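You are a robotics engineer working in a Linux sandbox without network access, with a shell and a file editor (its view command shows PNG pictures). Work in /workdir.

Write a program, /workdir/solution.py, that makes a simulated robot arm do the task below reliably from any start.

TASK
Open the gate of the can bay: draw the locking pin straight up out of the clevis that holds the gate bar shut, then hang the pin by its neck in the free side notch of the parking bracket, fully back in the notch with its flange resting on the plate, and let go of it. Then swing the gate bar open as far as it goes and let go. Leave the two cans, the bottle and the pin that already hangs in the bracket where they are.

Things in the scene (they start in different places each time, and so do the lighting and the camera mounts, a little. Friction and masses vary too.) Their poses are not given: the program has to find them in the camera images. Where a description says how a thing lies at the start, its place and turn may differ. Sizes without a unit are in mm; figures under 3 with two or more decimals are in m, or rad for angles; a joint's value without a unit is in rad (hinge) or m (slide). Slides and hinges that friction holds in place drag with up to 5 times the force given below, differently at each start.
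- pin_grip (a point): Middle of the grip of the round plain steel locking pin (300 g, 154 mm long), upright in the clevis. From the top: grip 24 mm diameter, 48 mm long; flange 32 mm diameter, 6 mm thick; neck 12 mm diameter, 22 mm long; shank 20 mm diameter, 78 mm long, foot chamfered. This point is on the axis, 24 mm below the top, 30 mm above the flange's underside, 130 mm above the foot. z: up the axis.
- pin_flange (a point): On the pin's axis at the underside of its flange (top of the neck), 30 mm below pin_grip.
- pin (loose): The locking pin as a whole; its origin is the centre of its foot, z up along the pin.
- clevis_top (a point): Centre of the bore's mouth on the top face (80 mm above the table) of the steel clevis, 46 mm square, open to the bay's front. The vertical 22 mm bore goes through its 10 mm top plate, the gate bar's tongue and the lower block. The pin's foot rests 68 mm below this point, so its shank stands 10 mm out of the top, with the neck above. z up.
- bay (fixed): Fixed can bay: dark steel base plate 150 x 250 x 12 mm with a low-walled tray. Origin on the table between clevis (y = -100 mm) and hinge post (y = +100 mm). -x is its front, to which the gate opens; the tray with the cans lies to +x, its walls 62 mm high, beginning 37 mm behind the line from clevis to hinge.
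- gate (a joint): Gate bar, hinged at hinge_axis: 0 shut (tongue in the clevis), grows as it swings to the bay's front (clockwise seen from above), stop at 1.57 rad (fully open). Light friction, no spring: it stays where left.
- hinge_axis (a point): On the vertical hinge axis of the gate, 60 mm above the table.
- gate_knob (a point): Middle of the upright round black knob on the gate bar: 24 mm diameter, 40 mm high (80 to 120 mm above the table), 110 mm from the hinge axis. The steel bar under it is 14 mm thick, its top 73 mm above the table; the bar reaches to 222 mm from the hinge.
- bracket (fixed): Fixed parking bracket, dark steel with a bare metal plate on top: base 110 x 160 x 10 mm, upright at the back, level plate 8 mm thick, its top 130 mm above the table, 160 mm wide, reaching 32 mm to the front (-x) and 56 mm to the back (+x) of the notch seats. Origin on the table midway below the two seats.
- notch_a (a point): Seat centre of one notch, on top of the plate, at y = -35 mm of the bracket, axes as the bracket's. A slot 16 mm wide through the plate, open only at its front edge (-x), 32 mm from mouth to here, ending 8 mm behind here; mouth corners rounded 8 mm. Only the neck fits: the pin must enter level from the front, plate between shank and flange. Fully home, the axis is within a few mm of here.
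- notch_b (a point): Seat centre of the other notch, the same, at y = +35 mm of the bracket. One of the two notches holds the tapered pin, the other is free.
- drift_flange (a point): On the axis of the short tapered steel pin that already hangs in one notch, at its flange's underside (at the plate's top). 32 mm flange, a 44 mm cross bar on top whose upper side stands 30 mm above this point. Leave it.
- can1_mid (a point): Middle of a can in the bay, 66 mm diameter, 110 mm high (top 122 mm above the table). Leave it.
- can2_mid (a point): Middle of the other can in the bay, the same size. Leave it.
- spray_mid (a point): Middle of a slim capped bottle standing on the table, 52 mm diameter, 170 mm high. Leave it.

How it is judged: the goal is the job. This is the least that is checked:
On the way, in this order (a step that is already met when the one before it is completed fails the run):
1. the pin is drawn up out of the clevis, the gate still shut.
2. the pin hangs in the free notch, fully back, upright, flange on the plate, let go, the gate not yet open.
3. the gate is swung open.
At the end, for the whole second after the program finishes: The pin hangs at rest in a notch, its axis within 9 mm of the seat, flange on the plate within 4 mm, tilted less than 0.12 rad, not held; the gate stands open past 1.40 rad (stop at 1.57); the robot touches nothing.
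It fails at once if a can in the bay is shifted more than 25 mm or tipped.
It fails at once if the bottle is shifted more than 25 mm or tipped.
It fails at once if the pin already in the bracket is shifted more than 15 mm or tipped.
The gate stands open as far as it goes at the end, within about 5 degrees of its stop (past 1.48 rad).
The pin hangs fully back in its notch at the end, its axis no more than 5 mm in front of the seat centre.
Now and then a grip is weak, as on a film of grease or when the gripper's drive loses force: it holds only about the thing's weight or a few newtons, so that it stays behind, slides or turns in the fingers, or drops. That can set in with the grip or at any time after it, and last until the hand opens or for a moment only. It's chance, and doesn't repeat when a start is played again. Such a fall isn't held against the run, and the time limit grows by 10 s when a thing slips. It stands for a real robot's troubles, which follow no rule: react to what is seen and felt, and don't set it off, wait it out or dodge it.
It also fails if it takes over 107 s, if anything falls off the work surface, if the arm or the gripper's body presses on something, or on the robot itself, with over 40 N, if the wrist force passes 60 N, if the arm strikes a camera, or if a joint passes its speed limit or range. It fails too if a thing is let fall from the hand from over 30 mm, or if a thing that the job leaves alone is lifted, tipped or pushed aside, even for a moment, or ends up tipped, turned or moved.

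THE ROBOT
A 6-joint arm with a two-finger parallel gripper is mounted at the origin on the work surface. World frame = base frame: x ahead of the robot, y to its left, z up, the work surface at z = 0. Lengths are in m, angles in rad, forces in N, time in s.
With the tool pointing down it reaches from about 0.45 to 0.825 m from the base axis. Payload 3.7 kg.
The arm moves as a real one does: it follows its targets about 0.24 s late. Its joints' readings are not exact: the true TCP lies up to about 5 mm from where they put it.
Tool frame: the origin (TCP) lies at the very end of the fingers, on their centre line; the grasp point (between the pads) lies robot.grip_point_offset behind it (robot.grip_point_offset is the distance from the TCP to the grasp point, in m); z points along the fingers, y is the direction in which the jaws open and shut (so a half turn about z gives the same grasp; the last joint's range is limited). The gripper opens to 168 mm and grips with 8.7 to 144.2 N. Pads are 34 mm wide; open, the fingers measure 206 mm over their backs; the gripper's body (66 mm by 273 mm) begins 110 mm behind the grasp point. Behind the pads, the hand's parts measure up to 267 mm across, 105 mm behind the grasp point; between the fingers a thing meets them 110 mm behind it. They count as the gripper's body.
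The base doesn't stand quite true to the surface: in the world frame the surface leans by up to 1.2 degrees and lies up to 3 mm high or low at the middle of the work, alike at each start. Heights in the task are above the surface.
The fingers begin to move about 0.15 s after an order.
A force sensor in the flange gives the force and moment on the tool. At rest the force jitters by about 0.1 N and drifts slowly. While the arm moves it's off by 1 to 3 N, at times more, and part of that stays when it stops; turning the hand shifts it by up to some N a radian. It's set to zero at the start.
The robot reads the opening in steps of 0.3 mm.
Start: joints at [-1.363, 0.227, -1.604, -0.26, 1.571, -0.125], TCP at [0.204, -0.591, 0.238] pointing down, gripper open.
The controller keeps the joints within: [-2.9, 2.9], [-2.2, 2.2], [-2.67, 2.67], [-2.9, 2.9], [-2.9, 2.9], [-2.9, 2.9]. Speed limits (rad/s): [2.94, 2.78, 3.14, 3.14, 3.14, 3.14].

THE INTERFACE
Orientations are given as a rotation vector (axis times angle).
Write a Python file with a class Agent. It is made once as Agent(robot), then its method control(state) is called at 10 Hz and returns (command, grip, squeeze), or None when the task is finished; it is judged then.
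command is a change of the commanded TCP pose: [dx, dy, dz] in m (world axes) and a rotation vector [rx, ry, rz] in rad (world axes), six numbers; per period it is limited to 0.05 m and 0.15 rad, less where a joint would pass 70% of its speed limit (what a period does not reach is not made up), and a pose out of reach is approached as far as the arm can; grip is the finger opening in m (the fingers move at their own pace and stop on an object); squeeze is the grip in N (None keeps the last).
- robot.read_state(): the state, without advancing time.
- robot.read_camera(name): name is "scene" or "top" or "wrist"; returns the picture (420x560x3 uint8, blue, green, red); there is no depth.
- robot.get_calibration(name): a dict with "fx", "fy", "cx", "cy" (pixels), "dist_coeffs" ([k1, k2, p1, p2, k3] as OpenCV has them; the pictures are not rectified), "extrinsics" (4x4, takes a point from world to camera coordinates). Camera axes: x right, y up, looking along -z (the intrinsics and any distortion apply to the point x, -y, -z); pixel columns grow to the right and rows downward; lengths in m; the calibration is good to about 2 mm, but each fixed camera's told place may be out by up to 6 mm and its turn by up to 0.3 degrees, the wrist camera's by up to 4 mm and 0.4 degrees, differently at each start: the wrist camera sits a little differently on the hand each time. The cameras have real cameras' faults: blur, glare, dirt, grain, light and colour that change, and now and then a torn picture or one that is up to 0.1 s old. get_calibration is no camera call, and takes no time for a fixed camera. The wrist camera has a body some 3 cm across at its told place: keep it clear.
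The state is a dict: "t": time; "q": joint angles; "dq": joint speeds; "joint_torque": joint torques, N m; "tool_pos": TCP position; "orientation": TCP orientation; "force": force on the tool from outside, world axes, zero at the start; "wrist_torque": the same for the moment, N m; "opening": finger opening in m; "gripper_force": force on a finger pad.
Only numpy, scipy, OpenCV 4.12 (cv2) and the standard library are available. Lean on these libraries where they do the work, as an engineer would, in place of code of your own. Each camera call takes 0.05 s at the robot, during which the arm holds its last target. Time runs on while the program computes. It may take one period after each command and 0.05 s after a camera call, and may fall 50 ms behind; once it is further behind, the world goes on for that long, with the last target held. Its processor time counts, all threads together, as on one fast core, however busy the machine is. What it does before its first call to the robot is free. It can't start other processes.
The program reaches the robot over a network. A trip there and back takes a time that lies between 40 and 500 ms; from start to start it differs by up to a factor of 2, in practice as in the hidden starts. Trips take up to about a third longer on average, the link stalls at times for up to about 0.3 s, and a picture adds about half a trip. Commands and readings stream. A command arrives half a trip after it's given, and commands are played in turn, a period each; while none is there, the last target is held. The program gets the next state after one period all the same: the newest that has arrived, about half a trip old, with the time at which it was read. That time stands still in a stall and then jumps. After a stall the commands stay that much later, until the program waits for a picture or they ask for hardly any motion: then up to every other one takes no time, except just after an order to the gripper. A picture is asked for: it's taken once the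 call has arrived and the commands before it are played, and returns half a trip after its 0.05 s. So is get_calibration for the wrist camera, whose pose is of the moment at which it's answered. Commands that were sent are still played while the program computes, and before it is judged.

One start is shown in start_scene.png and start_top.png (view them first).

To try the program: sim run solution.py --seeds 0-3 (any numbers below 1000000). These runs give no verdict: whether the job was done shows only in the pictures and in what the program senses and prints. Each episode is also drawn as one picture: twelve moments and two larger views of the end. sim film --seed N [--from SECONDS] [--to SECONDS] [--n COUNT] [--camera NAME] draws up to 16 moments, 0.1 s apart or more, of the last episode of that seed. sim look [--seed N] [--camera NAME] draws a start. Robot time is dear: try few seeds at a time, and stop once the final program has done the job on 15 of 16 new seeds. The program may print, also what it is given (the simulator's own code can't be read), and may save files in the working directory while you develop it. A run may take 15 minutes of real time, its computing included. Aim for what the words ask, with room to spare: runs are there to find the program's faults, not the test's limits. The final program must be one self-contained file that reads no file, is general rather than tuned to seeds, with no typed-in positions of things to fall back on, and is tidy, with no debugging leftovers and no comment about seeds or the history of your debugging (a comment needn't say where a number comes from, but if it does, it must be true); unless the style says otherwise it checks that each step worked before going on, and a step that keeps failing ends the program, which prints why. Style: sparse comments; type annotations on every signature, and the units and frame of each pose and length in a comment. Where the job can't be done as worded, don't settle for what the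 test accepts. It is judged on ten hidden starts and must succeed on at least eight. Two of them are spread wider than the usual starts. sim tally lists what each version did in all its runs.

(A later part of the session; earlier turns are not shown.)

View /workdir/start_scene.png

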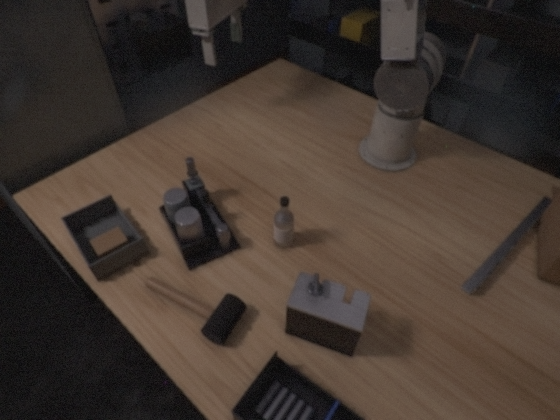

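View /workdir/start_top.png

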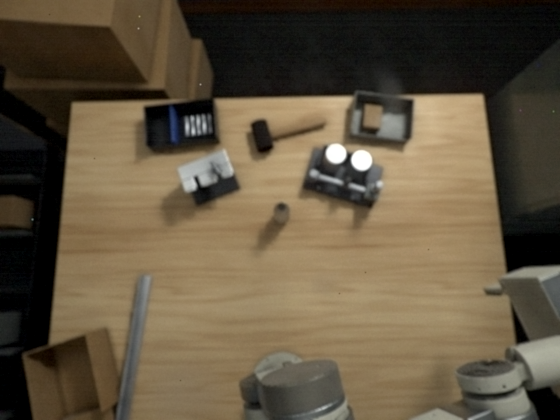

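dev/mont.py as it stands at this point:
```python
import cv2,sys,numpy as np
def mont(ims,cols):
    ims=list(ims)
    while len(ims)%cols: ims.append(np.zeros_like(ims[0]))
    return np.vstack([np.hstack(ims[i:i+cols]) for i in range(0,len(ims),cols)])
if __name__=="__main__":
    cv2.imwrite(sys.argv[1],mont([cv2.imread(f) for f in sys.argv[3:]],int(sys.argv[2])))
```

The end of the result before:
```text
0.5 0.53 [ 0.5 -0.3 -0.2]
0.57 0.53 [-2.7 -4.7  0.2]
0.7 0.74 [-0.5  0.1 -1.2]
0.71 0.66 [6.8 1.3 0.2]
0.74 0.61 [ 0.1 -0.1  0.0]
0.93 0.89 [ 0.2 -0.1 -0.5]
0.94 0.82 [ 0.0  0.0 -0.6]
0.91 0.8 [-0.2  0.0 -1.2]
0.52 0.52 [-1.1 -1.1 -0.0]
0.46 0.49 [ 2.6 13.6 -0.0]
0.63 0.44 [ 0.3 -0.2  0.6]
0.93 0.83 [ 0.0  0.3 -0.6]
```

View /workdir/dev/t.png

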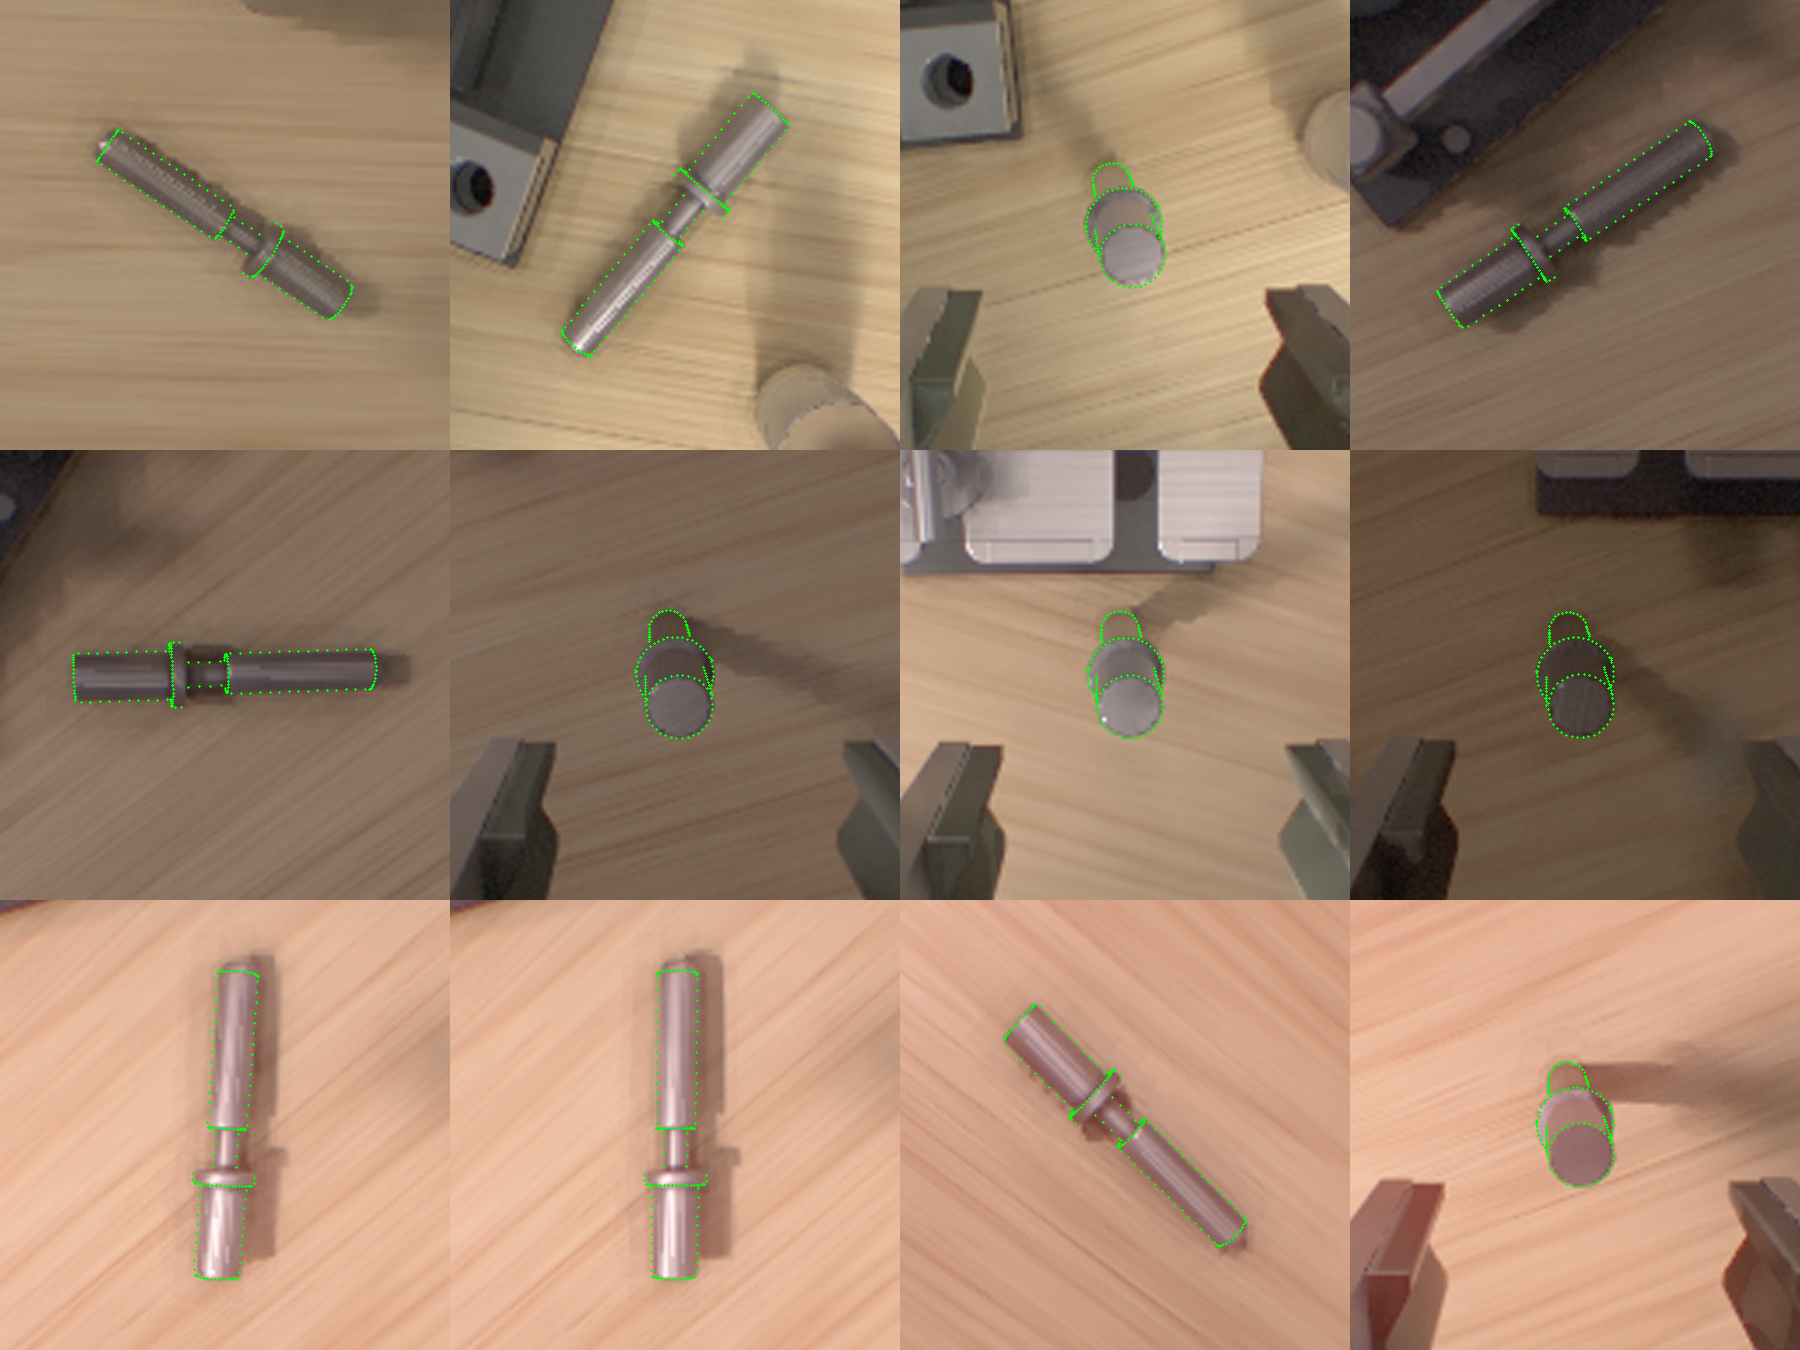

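```bash
cd /workdir; python3 - <<'E'
import ast,re
src=open('solution.py').read();t=ast.parse(src)
for n in ast.walk(t):
    if isinstance(n,ast.FunctionDef):
        if n.returns is None or any(a.annotation is None and a.arg!='self' for a in n.args.args+n.args.kwonlyargs): print('unannotated',n.name)
        if len(re.findall(r'\b'+n.name+r'\b',src))<2 and n.name not in('control',): print('unused',n.name)
for w in set(re.findall(r'\b[A-Z_]{3,}\b',src)):
    if len(re.findall(r'\b'+w+r'\b',src))<2: print('unused',w)
E
grep -n "print\|seed\|#D\|pickle" solution.py; md5sum solution.py; sim run solution.py --seeds 1000-1007
```

```text
unused INTER_LINEAR
unused BORDER_REPLICATE
951:            print("Done: the pin hangs in its notch and the gate is open.")
953:            print(f"Stopped: {failure}.")
967:                print(f"{self.arm.state['t']:.1f} s, {name}: {setback}.")
c1ea1122e8465743b85031c4db2cafdd  solution.py
seed 1000: ran (47.8 s, 1.64 s of it while the program computed)
  peaks (forces smoothed over 0.04 s; joint_speed as a share of its limit): {'wrist_N': 10.62, 'joint_speed': 0.28}
  printed:
    Done: the pin hangs in its notch and the gate is open.
seed 1001: ran (45.97 s, 1.69 s of it while the program computed)
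  peaks (forces smoothed over 0.04 s; joint_speed as a share of its limit): {'wrist_N': 9.24, 'joint_speed': 0.26}
  printed:
    Done: the pin hangs in its notch and the gate is open.
seed 1002: ran (47.78 s, 1.7 s of it while the program computed)
  peaks (forces smoothed over 0.04 s; joint_speed as a share of its limit): {'wrist_N': 9.85, 'joint_speed': 0.48}
  printed:
    Done: the pin hangs in its notch and the gate is open.
seed 1003: ran (60.33 s, 1.61 s of it while the program computed)
  peaks (forces smoothed over 0.04 s; joint_speed as a share of its limit): {'wrist_N': 11.01, 'joint_speed': 0.27}
  printed:
    14.7 s, parking the pin: the pin slipped out of the fingers.
    Done: the pin hangs in its notch and the gate is open.
seed 1004: ran (44.97 s, 1.62 s of it while the program computed)
  peaks (forces smoothed over 0.04 s; joint_speed as a share of its limit): {'wrist_N': 10.22, 'joint_speed': 0.27}
  printed:
    Done: the pin hangs in its notch and the gate is open.
seed 1005: ran (47.59 s, 1.48 s of it while the program computed)
  peaks (forces smoothed over 0.04 s; joint_speed as a share of its limit): {'wrist_N': 9.86, 'joint_speed': 0.27}
  printed:
    Done: the pin hangs in its notch and the gate is open.
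seed 1006: ran (49.36 s, 1.62 s of it while the program computed)
  peaks (forces smoothed over 0.04 s; joint_speed as a share of its limit): {'wrist_N': 10.57, 'joint_speed': 0.34}
  printed:
    Done: the pin hangs in its notch and the gate is open.
seed 1007: ran (48.78 s, 1.56 s of it while the program computed)
  peaks (forces smoothed over 0.04 s; joint_speed as a share of its limit): {'wrist_N': 12.28, 'joint_speed': 0.44}
  printed:
    Done: the pin hangs in its notch and the gate is open.
seed 1000 drawn, picture: /workdir/pics/film_31_1000.png
seed 1001 drawn, picture: /workdir/pics/film_31_1001.png
seed 1002 drawn, picture: /workdir/pics/film_31_1002.png
seed 1003 drawn, picture: /workdir/pics/film_31_1003.png
seed 1004 drawn, picture: /workdir/pics/film_31_1004.png
seed 1005 drawn, picture: /workdir/pics/film_31_1005.png
seed 1006 drawn, picture: /workdir/pics/film_31_1006.png
seed 1007 drawn, picture: /workdir/pics/film_31_1007.png
8 run
```

```bash
cd /workdir; sim run solution.py --seeds 1008-1015 | grep -v drawn; for s in $(seq 1000 1015); do cp $(sim look --seed $s --camera top | cut -d' ' -f2) dev/top/$s.png; done; cd dev; python3 - <<'E'
import cv2,glob,numpy as np
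from mont import mont
for name,r in (('t.png',range(1000,1008)),('s.png',range(1008,1016))):
    ims=[]
    for s in r:
        im=cv2.imread(glob.glob(f'../pics/film_*_{s}.png')[0])
        a=cv2.resize(im[60:225,40:260],(440,330),interpolation=cv2.INTER_CUBIC);b=cv2.resize(im[510:675,940:1160],(440,330),interpolation=cv2.INTER_CUBIC)
        c=cv2.resize(im[675:1005,150:450],(300,330));x=np.hstack([a[:,60:400],b[:,60:400],c]);cv2.putText(x,str(s),(5,20),0,.7,(0,255,255),2);ims.append(x)
    cv2.imwrite(name,mont(ims,2))
E
```

View /workdir/dev/t.png

View /workdir/dev/s.png

```text
seed 1008: ran (49.14 s, 1.76 s of it while the program computed)
  peaks (forces smoothed over 0.04 s; joint_speed as a share of its limit): {'wrist_N': 27.02, 'joint_speed': 0.5}
  printed:
    Done: the pin hangs in its notch and the gate is open.
seed 1009: ran (46.94 s, 1.77 s of it while the program computed)
  peaks (forces smoothed over 0.04 s; joint_speed as a share of its limit): {'wrist_N': 17.33, 'joint_speed': 0.27}
  printed:
    Done: the pin hangs in its notch and the gate is open.
seed 1010: ran (51.43 s, 1.81 s of it while the program computed)
  peaks (forces smoothed over 0.04 s; joint_speed as a share of its limit): {'wrist_N': 23.43, 'joint_speed': 0.35}
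  printed:
    Done: the pin hangs in its notch and the gate is open.
seed 1011: ran (47.72 s, 1.72 s of it while the program computed)
  peaks (forces smoothed over 0.04 s; joint_speed as a share of its limit): {'wrist_N': 6.09, 'joint_speed': 0.3}
  printed:
    Done: the pin hangs in its notch and the gate is open.
seed 1012: ran (47.18 s, 1.72 s of it while the program computed)
  peaks (forces smoothed over 0.04 s; joint_speed as a share of its limit): {'wrist_N': 11.81, 'joint_speed': 0.27}
  printed:
    Done: the pin hangs in its notch and the gate is open.
seed 1013: ran (43.67 s, 1.6 s of it while the program computed)
  peaks (forces smoothed over 0.04 s; joint_speed as a share of its limit): {'wrist_N': 15.0, 'joint_speed': 0.3}
  printed:
    Done: the pin hangs in its notch and the gate is open.
seed 1014: ran (46.72 s, 1.55 s of it while the program computed)
  peaks (forces smoothed over 0.04 s; joint_speed as a share of its limit): {'wrist_N': 24.75, 'joint_speed': 0.47}
  printed:
    Done: the pin hangs in its notch and the gate is open.
seed 1015: ran (49.83 s, 1.52 s of it while the program computed)
  peaks (forces smoothed over 0.04 s; joint_speed as a share of its limit): {'wrist_N': 12.18, 'joint_speed': 0.35}
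  printed:
    Done: the pin hangs in its notch and the gate is open.
8 run
```

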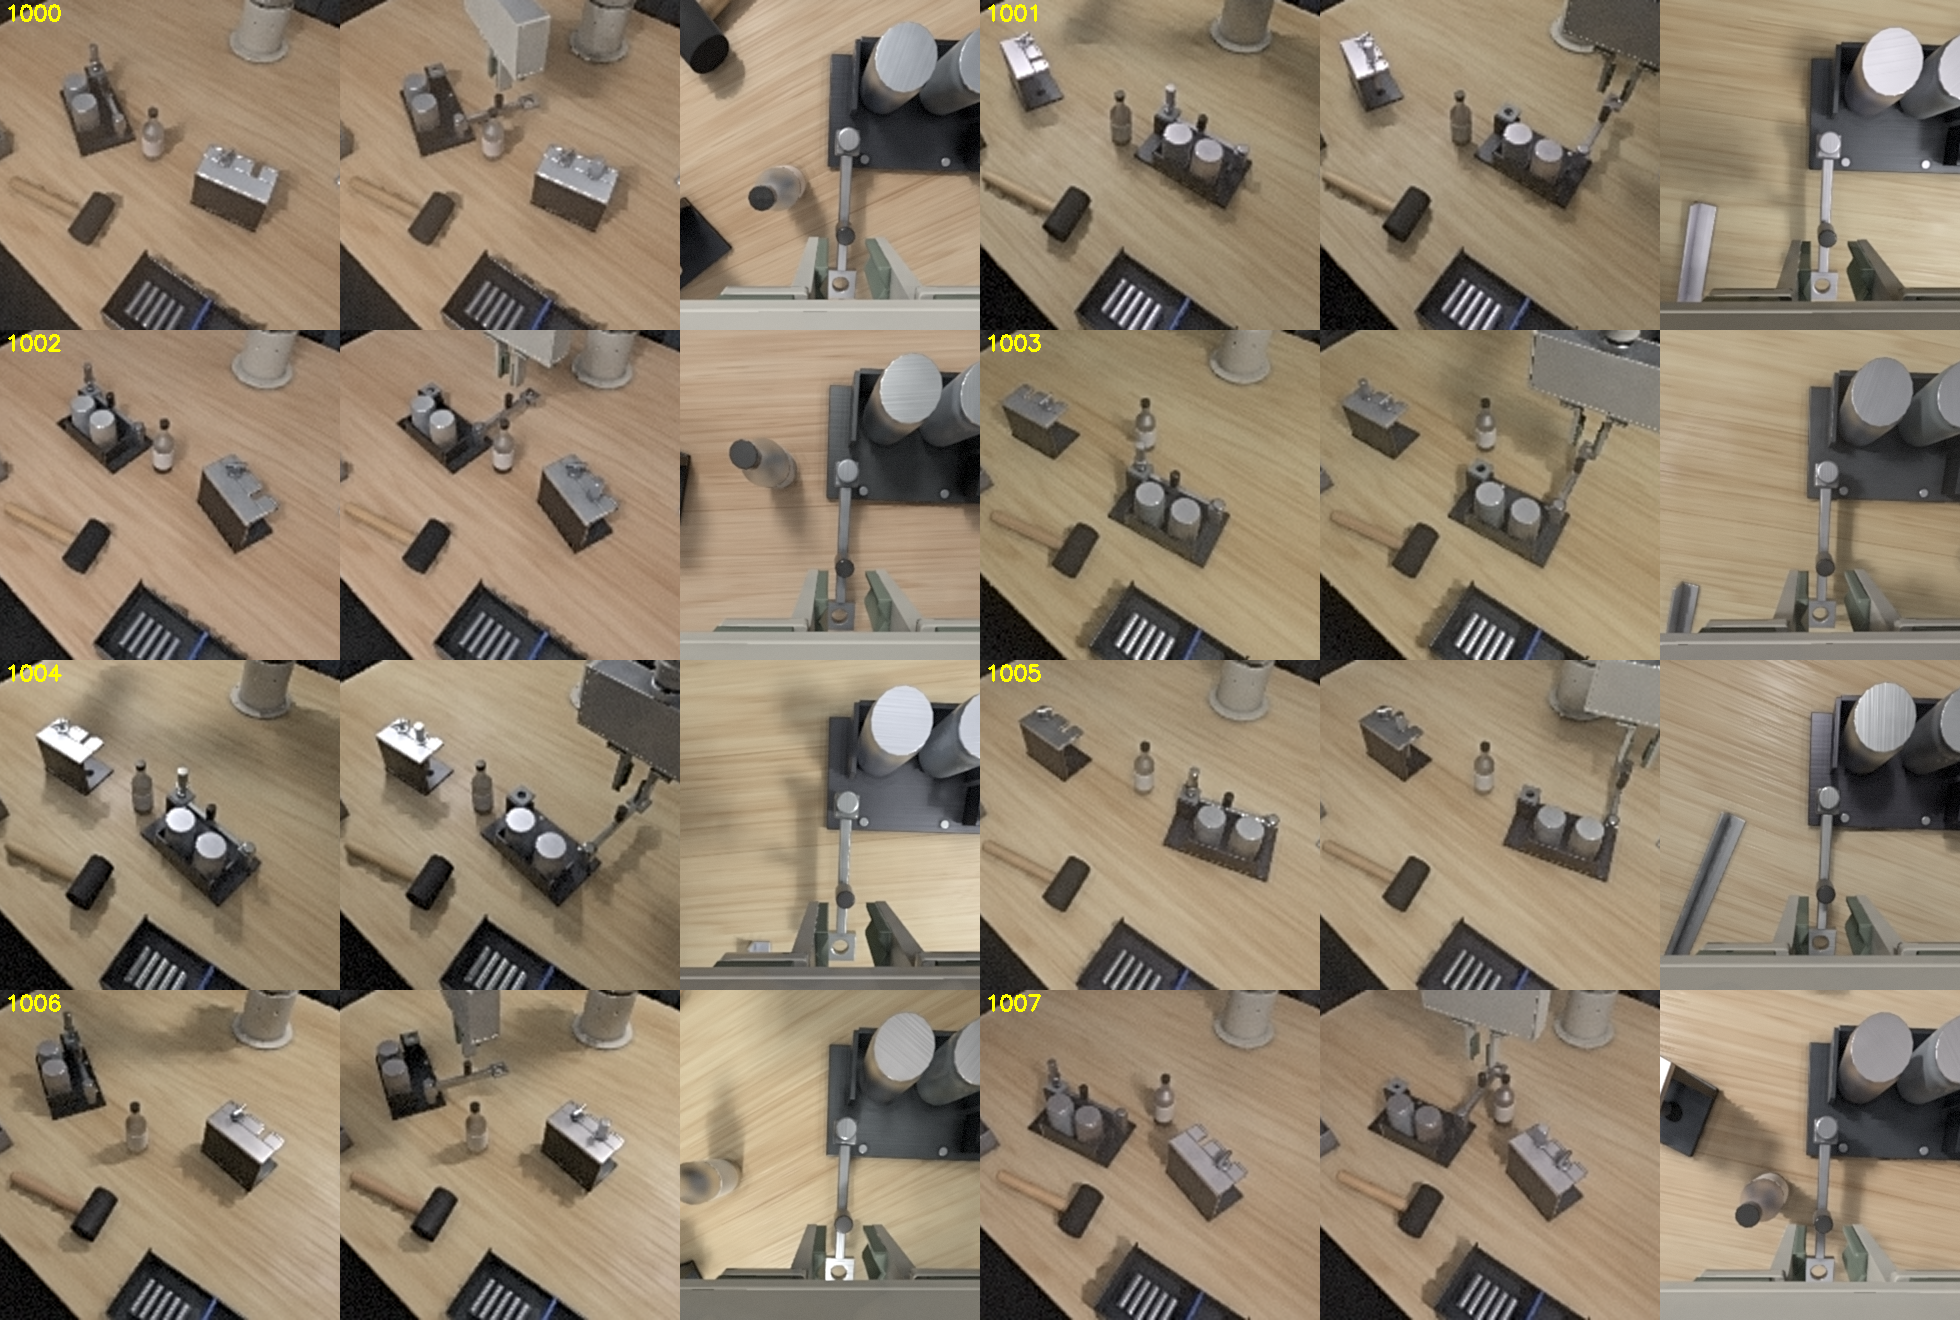

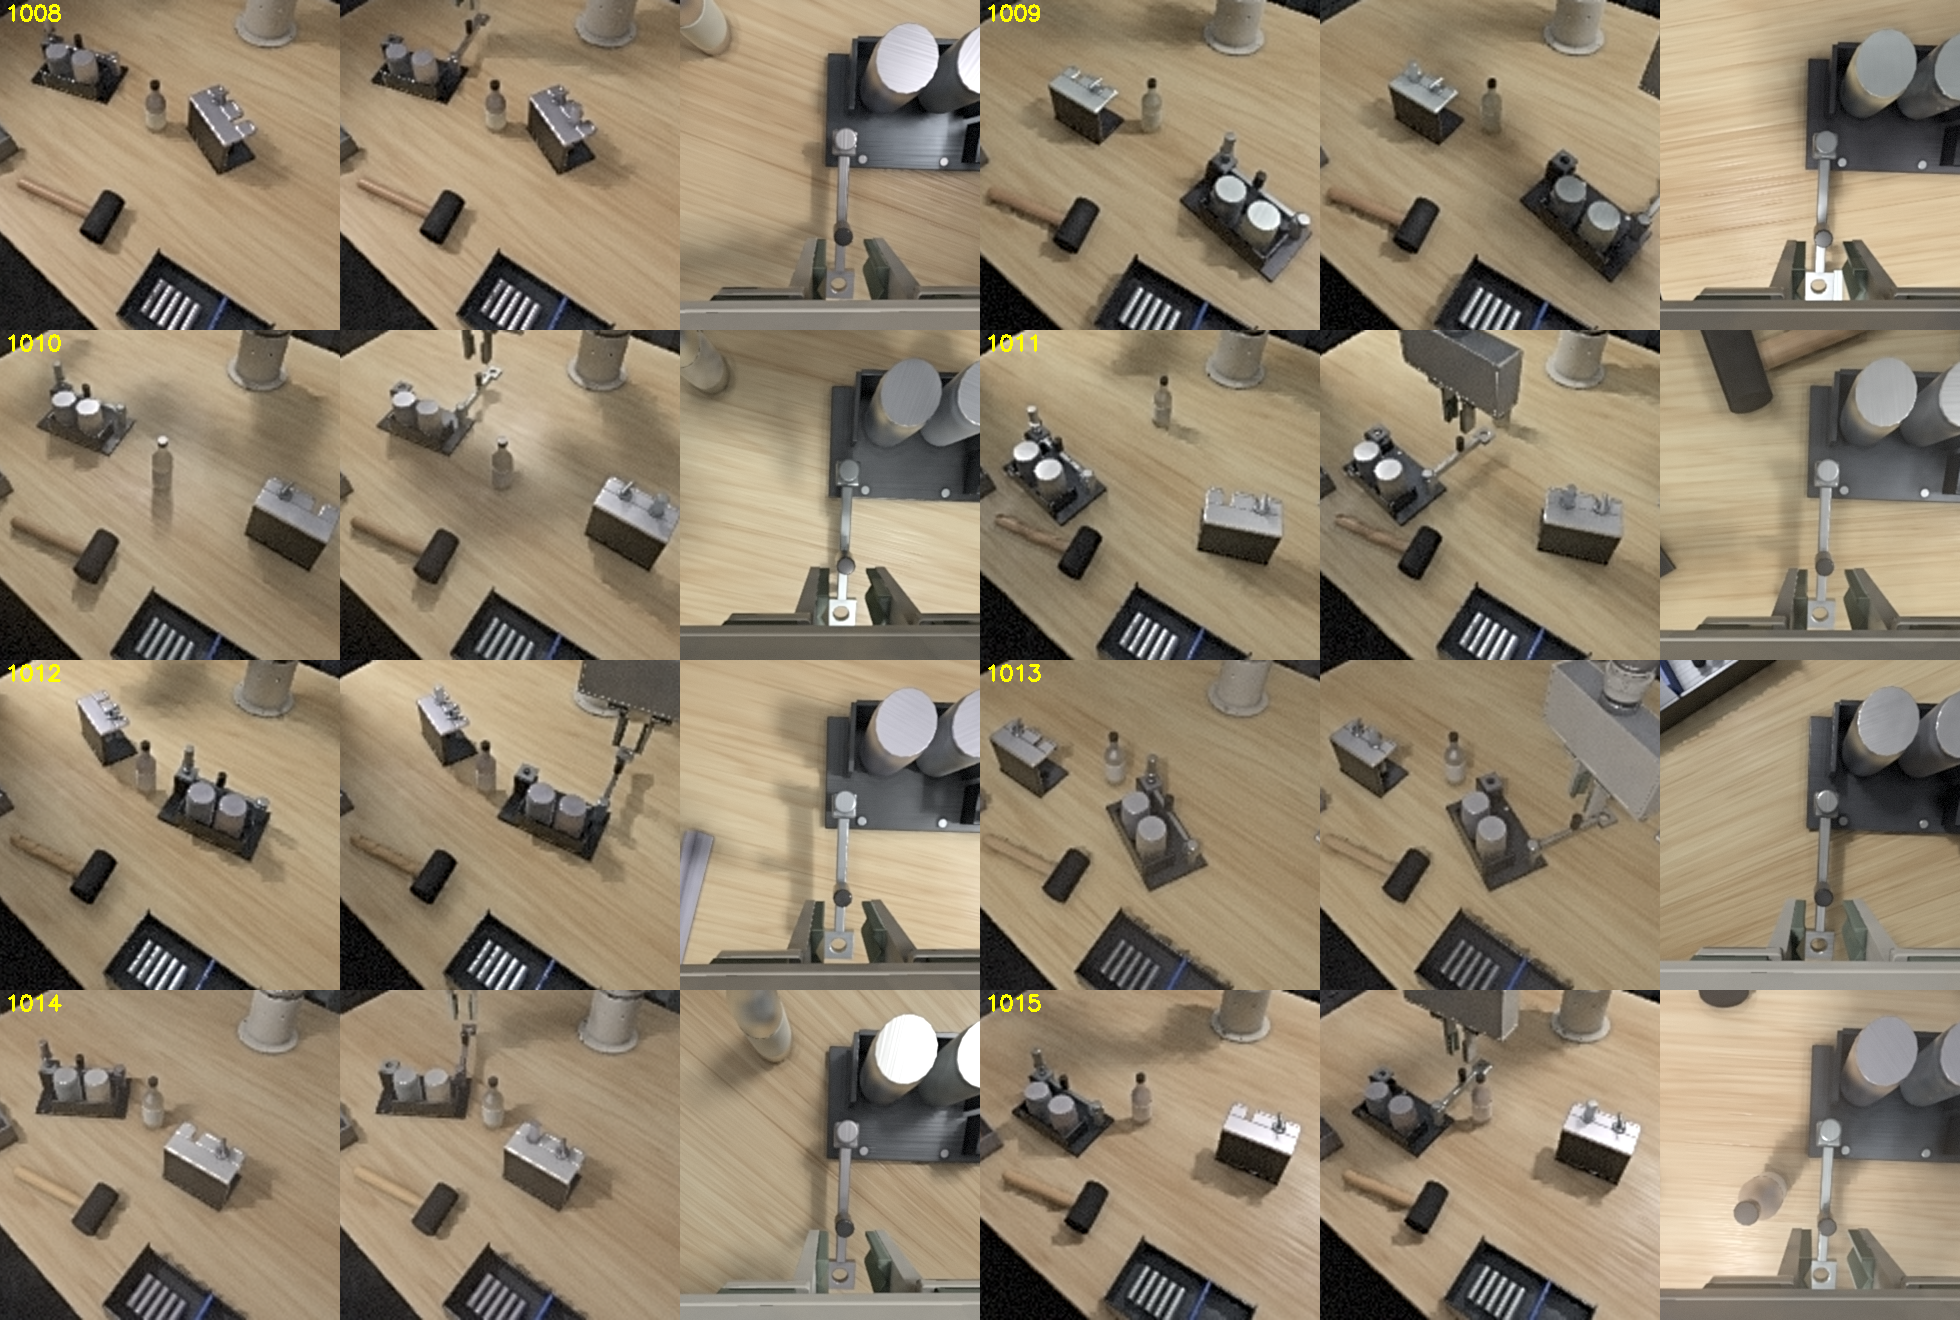

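```bash
cd /workdir; sim tally | cut -c1-220; md5sum solution.py
```

View /workdir/pics/film_39_1011.png

```text
versions 1-3: 3 runs
version 4, dev/run.py: 1 runs, on seeds 1; peak wrist force 60 N, highest fall 0 mm, largest shift of a thing to be left alone 0 mm
version 5, dev/run.py: 3 runs, on seeds 5-7; peak wrist force 24 N, highest fall 0 mm, largest shift of a thing to be left alone 0 mm
version 6, dev/fault.py: 1 runs, on seeds 2; peak wrist force 6 N, highest fall 19 mm, largest shift of a thing to be left alone 0 mm
version 7, dev/fault.py: 2 runs, on seeds 3-4; peak wrist force 26 N, highest fall 14 mm, largest shift of a thing to be left alone 0 mm
version 8, dev/fault.py: 1 runs, on seeds 14; peak wrist force 28 N, highest fall 0 mm, largest shift of a thing to be left alone 0 mm
version 9, dev/fault.py: 1 runs, on seeds 10; peak wrist force 16 N, highest fall 9 mm, largest shift of a thing to be left alone 0 mm
version 10, dev/run.py: 7 runs, on seeds 9,11,15,33,36-38; peak wrist force 24 N, highest fall 33 mm, largest shift of a thing to be left alone 0 mm
version 11, dev/fault.py: 1 runs, on seeds 20; peak wrist force 12 N, highest fall 6 mm, largest shift of a thing to be left alone 0 mm
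version 12, dev/fault.py: 1 runs, on seeds 21; peak wrist force 13 N, highest fall 0 mm, largest shift of a thing to be left alone 0 mm
version 13, dev/fault.py: 1 runs, on seeds 22; peak wrist force 10 N, highest fall 63 mm, largest shift of a thing to be left alone 0 mm
version 14, dev/fault.py: 1 runs, on seeds 24; peak wrist force 11 N, highest fall 73 mm, largest shift of a thing to be left alone 0 mm
version 15, solution.py as it stands: 16 runs, on seeds 1000-1015; peak wrist force 27 N, highest fall 0 mm, largest shift of a thing to be left alone 0 mm
c1ea1122e8465743b85031c4db2cafdd  solution.py
```

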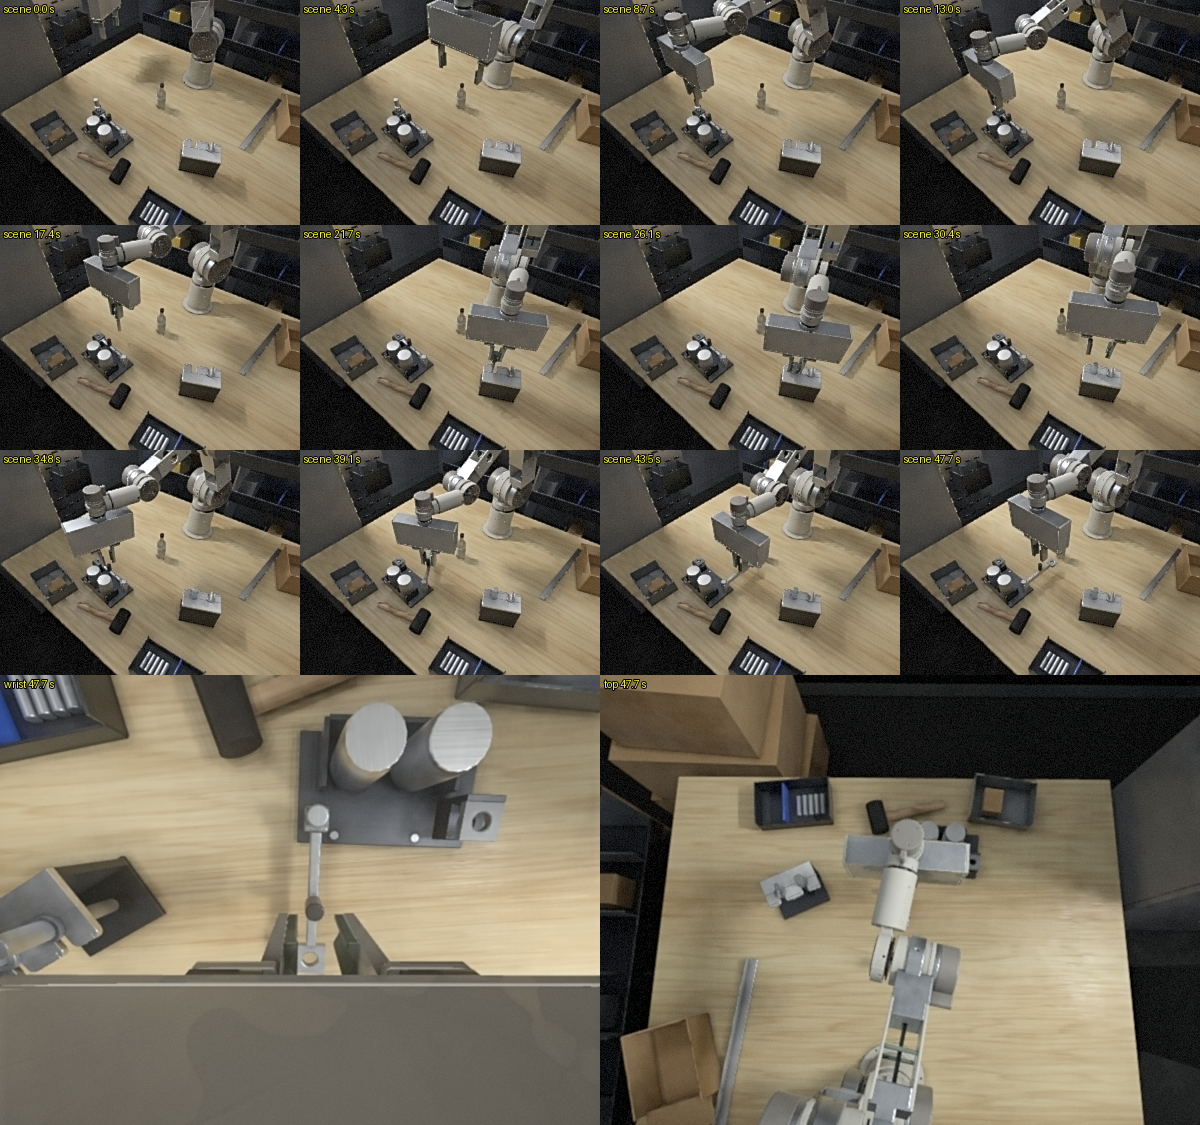

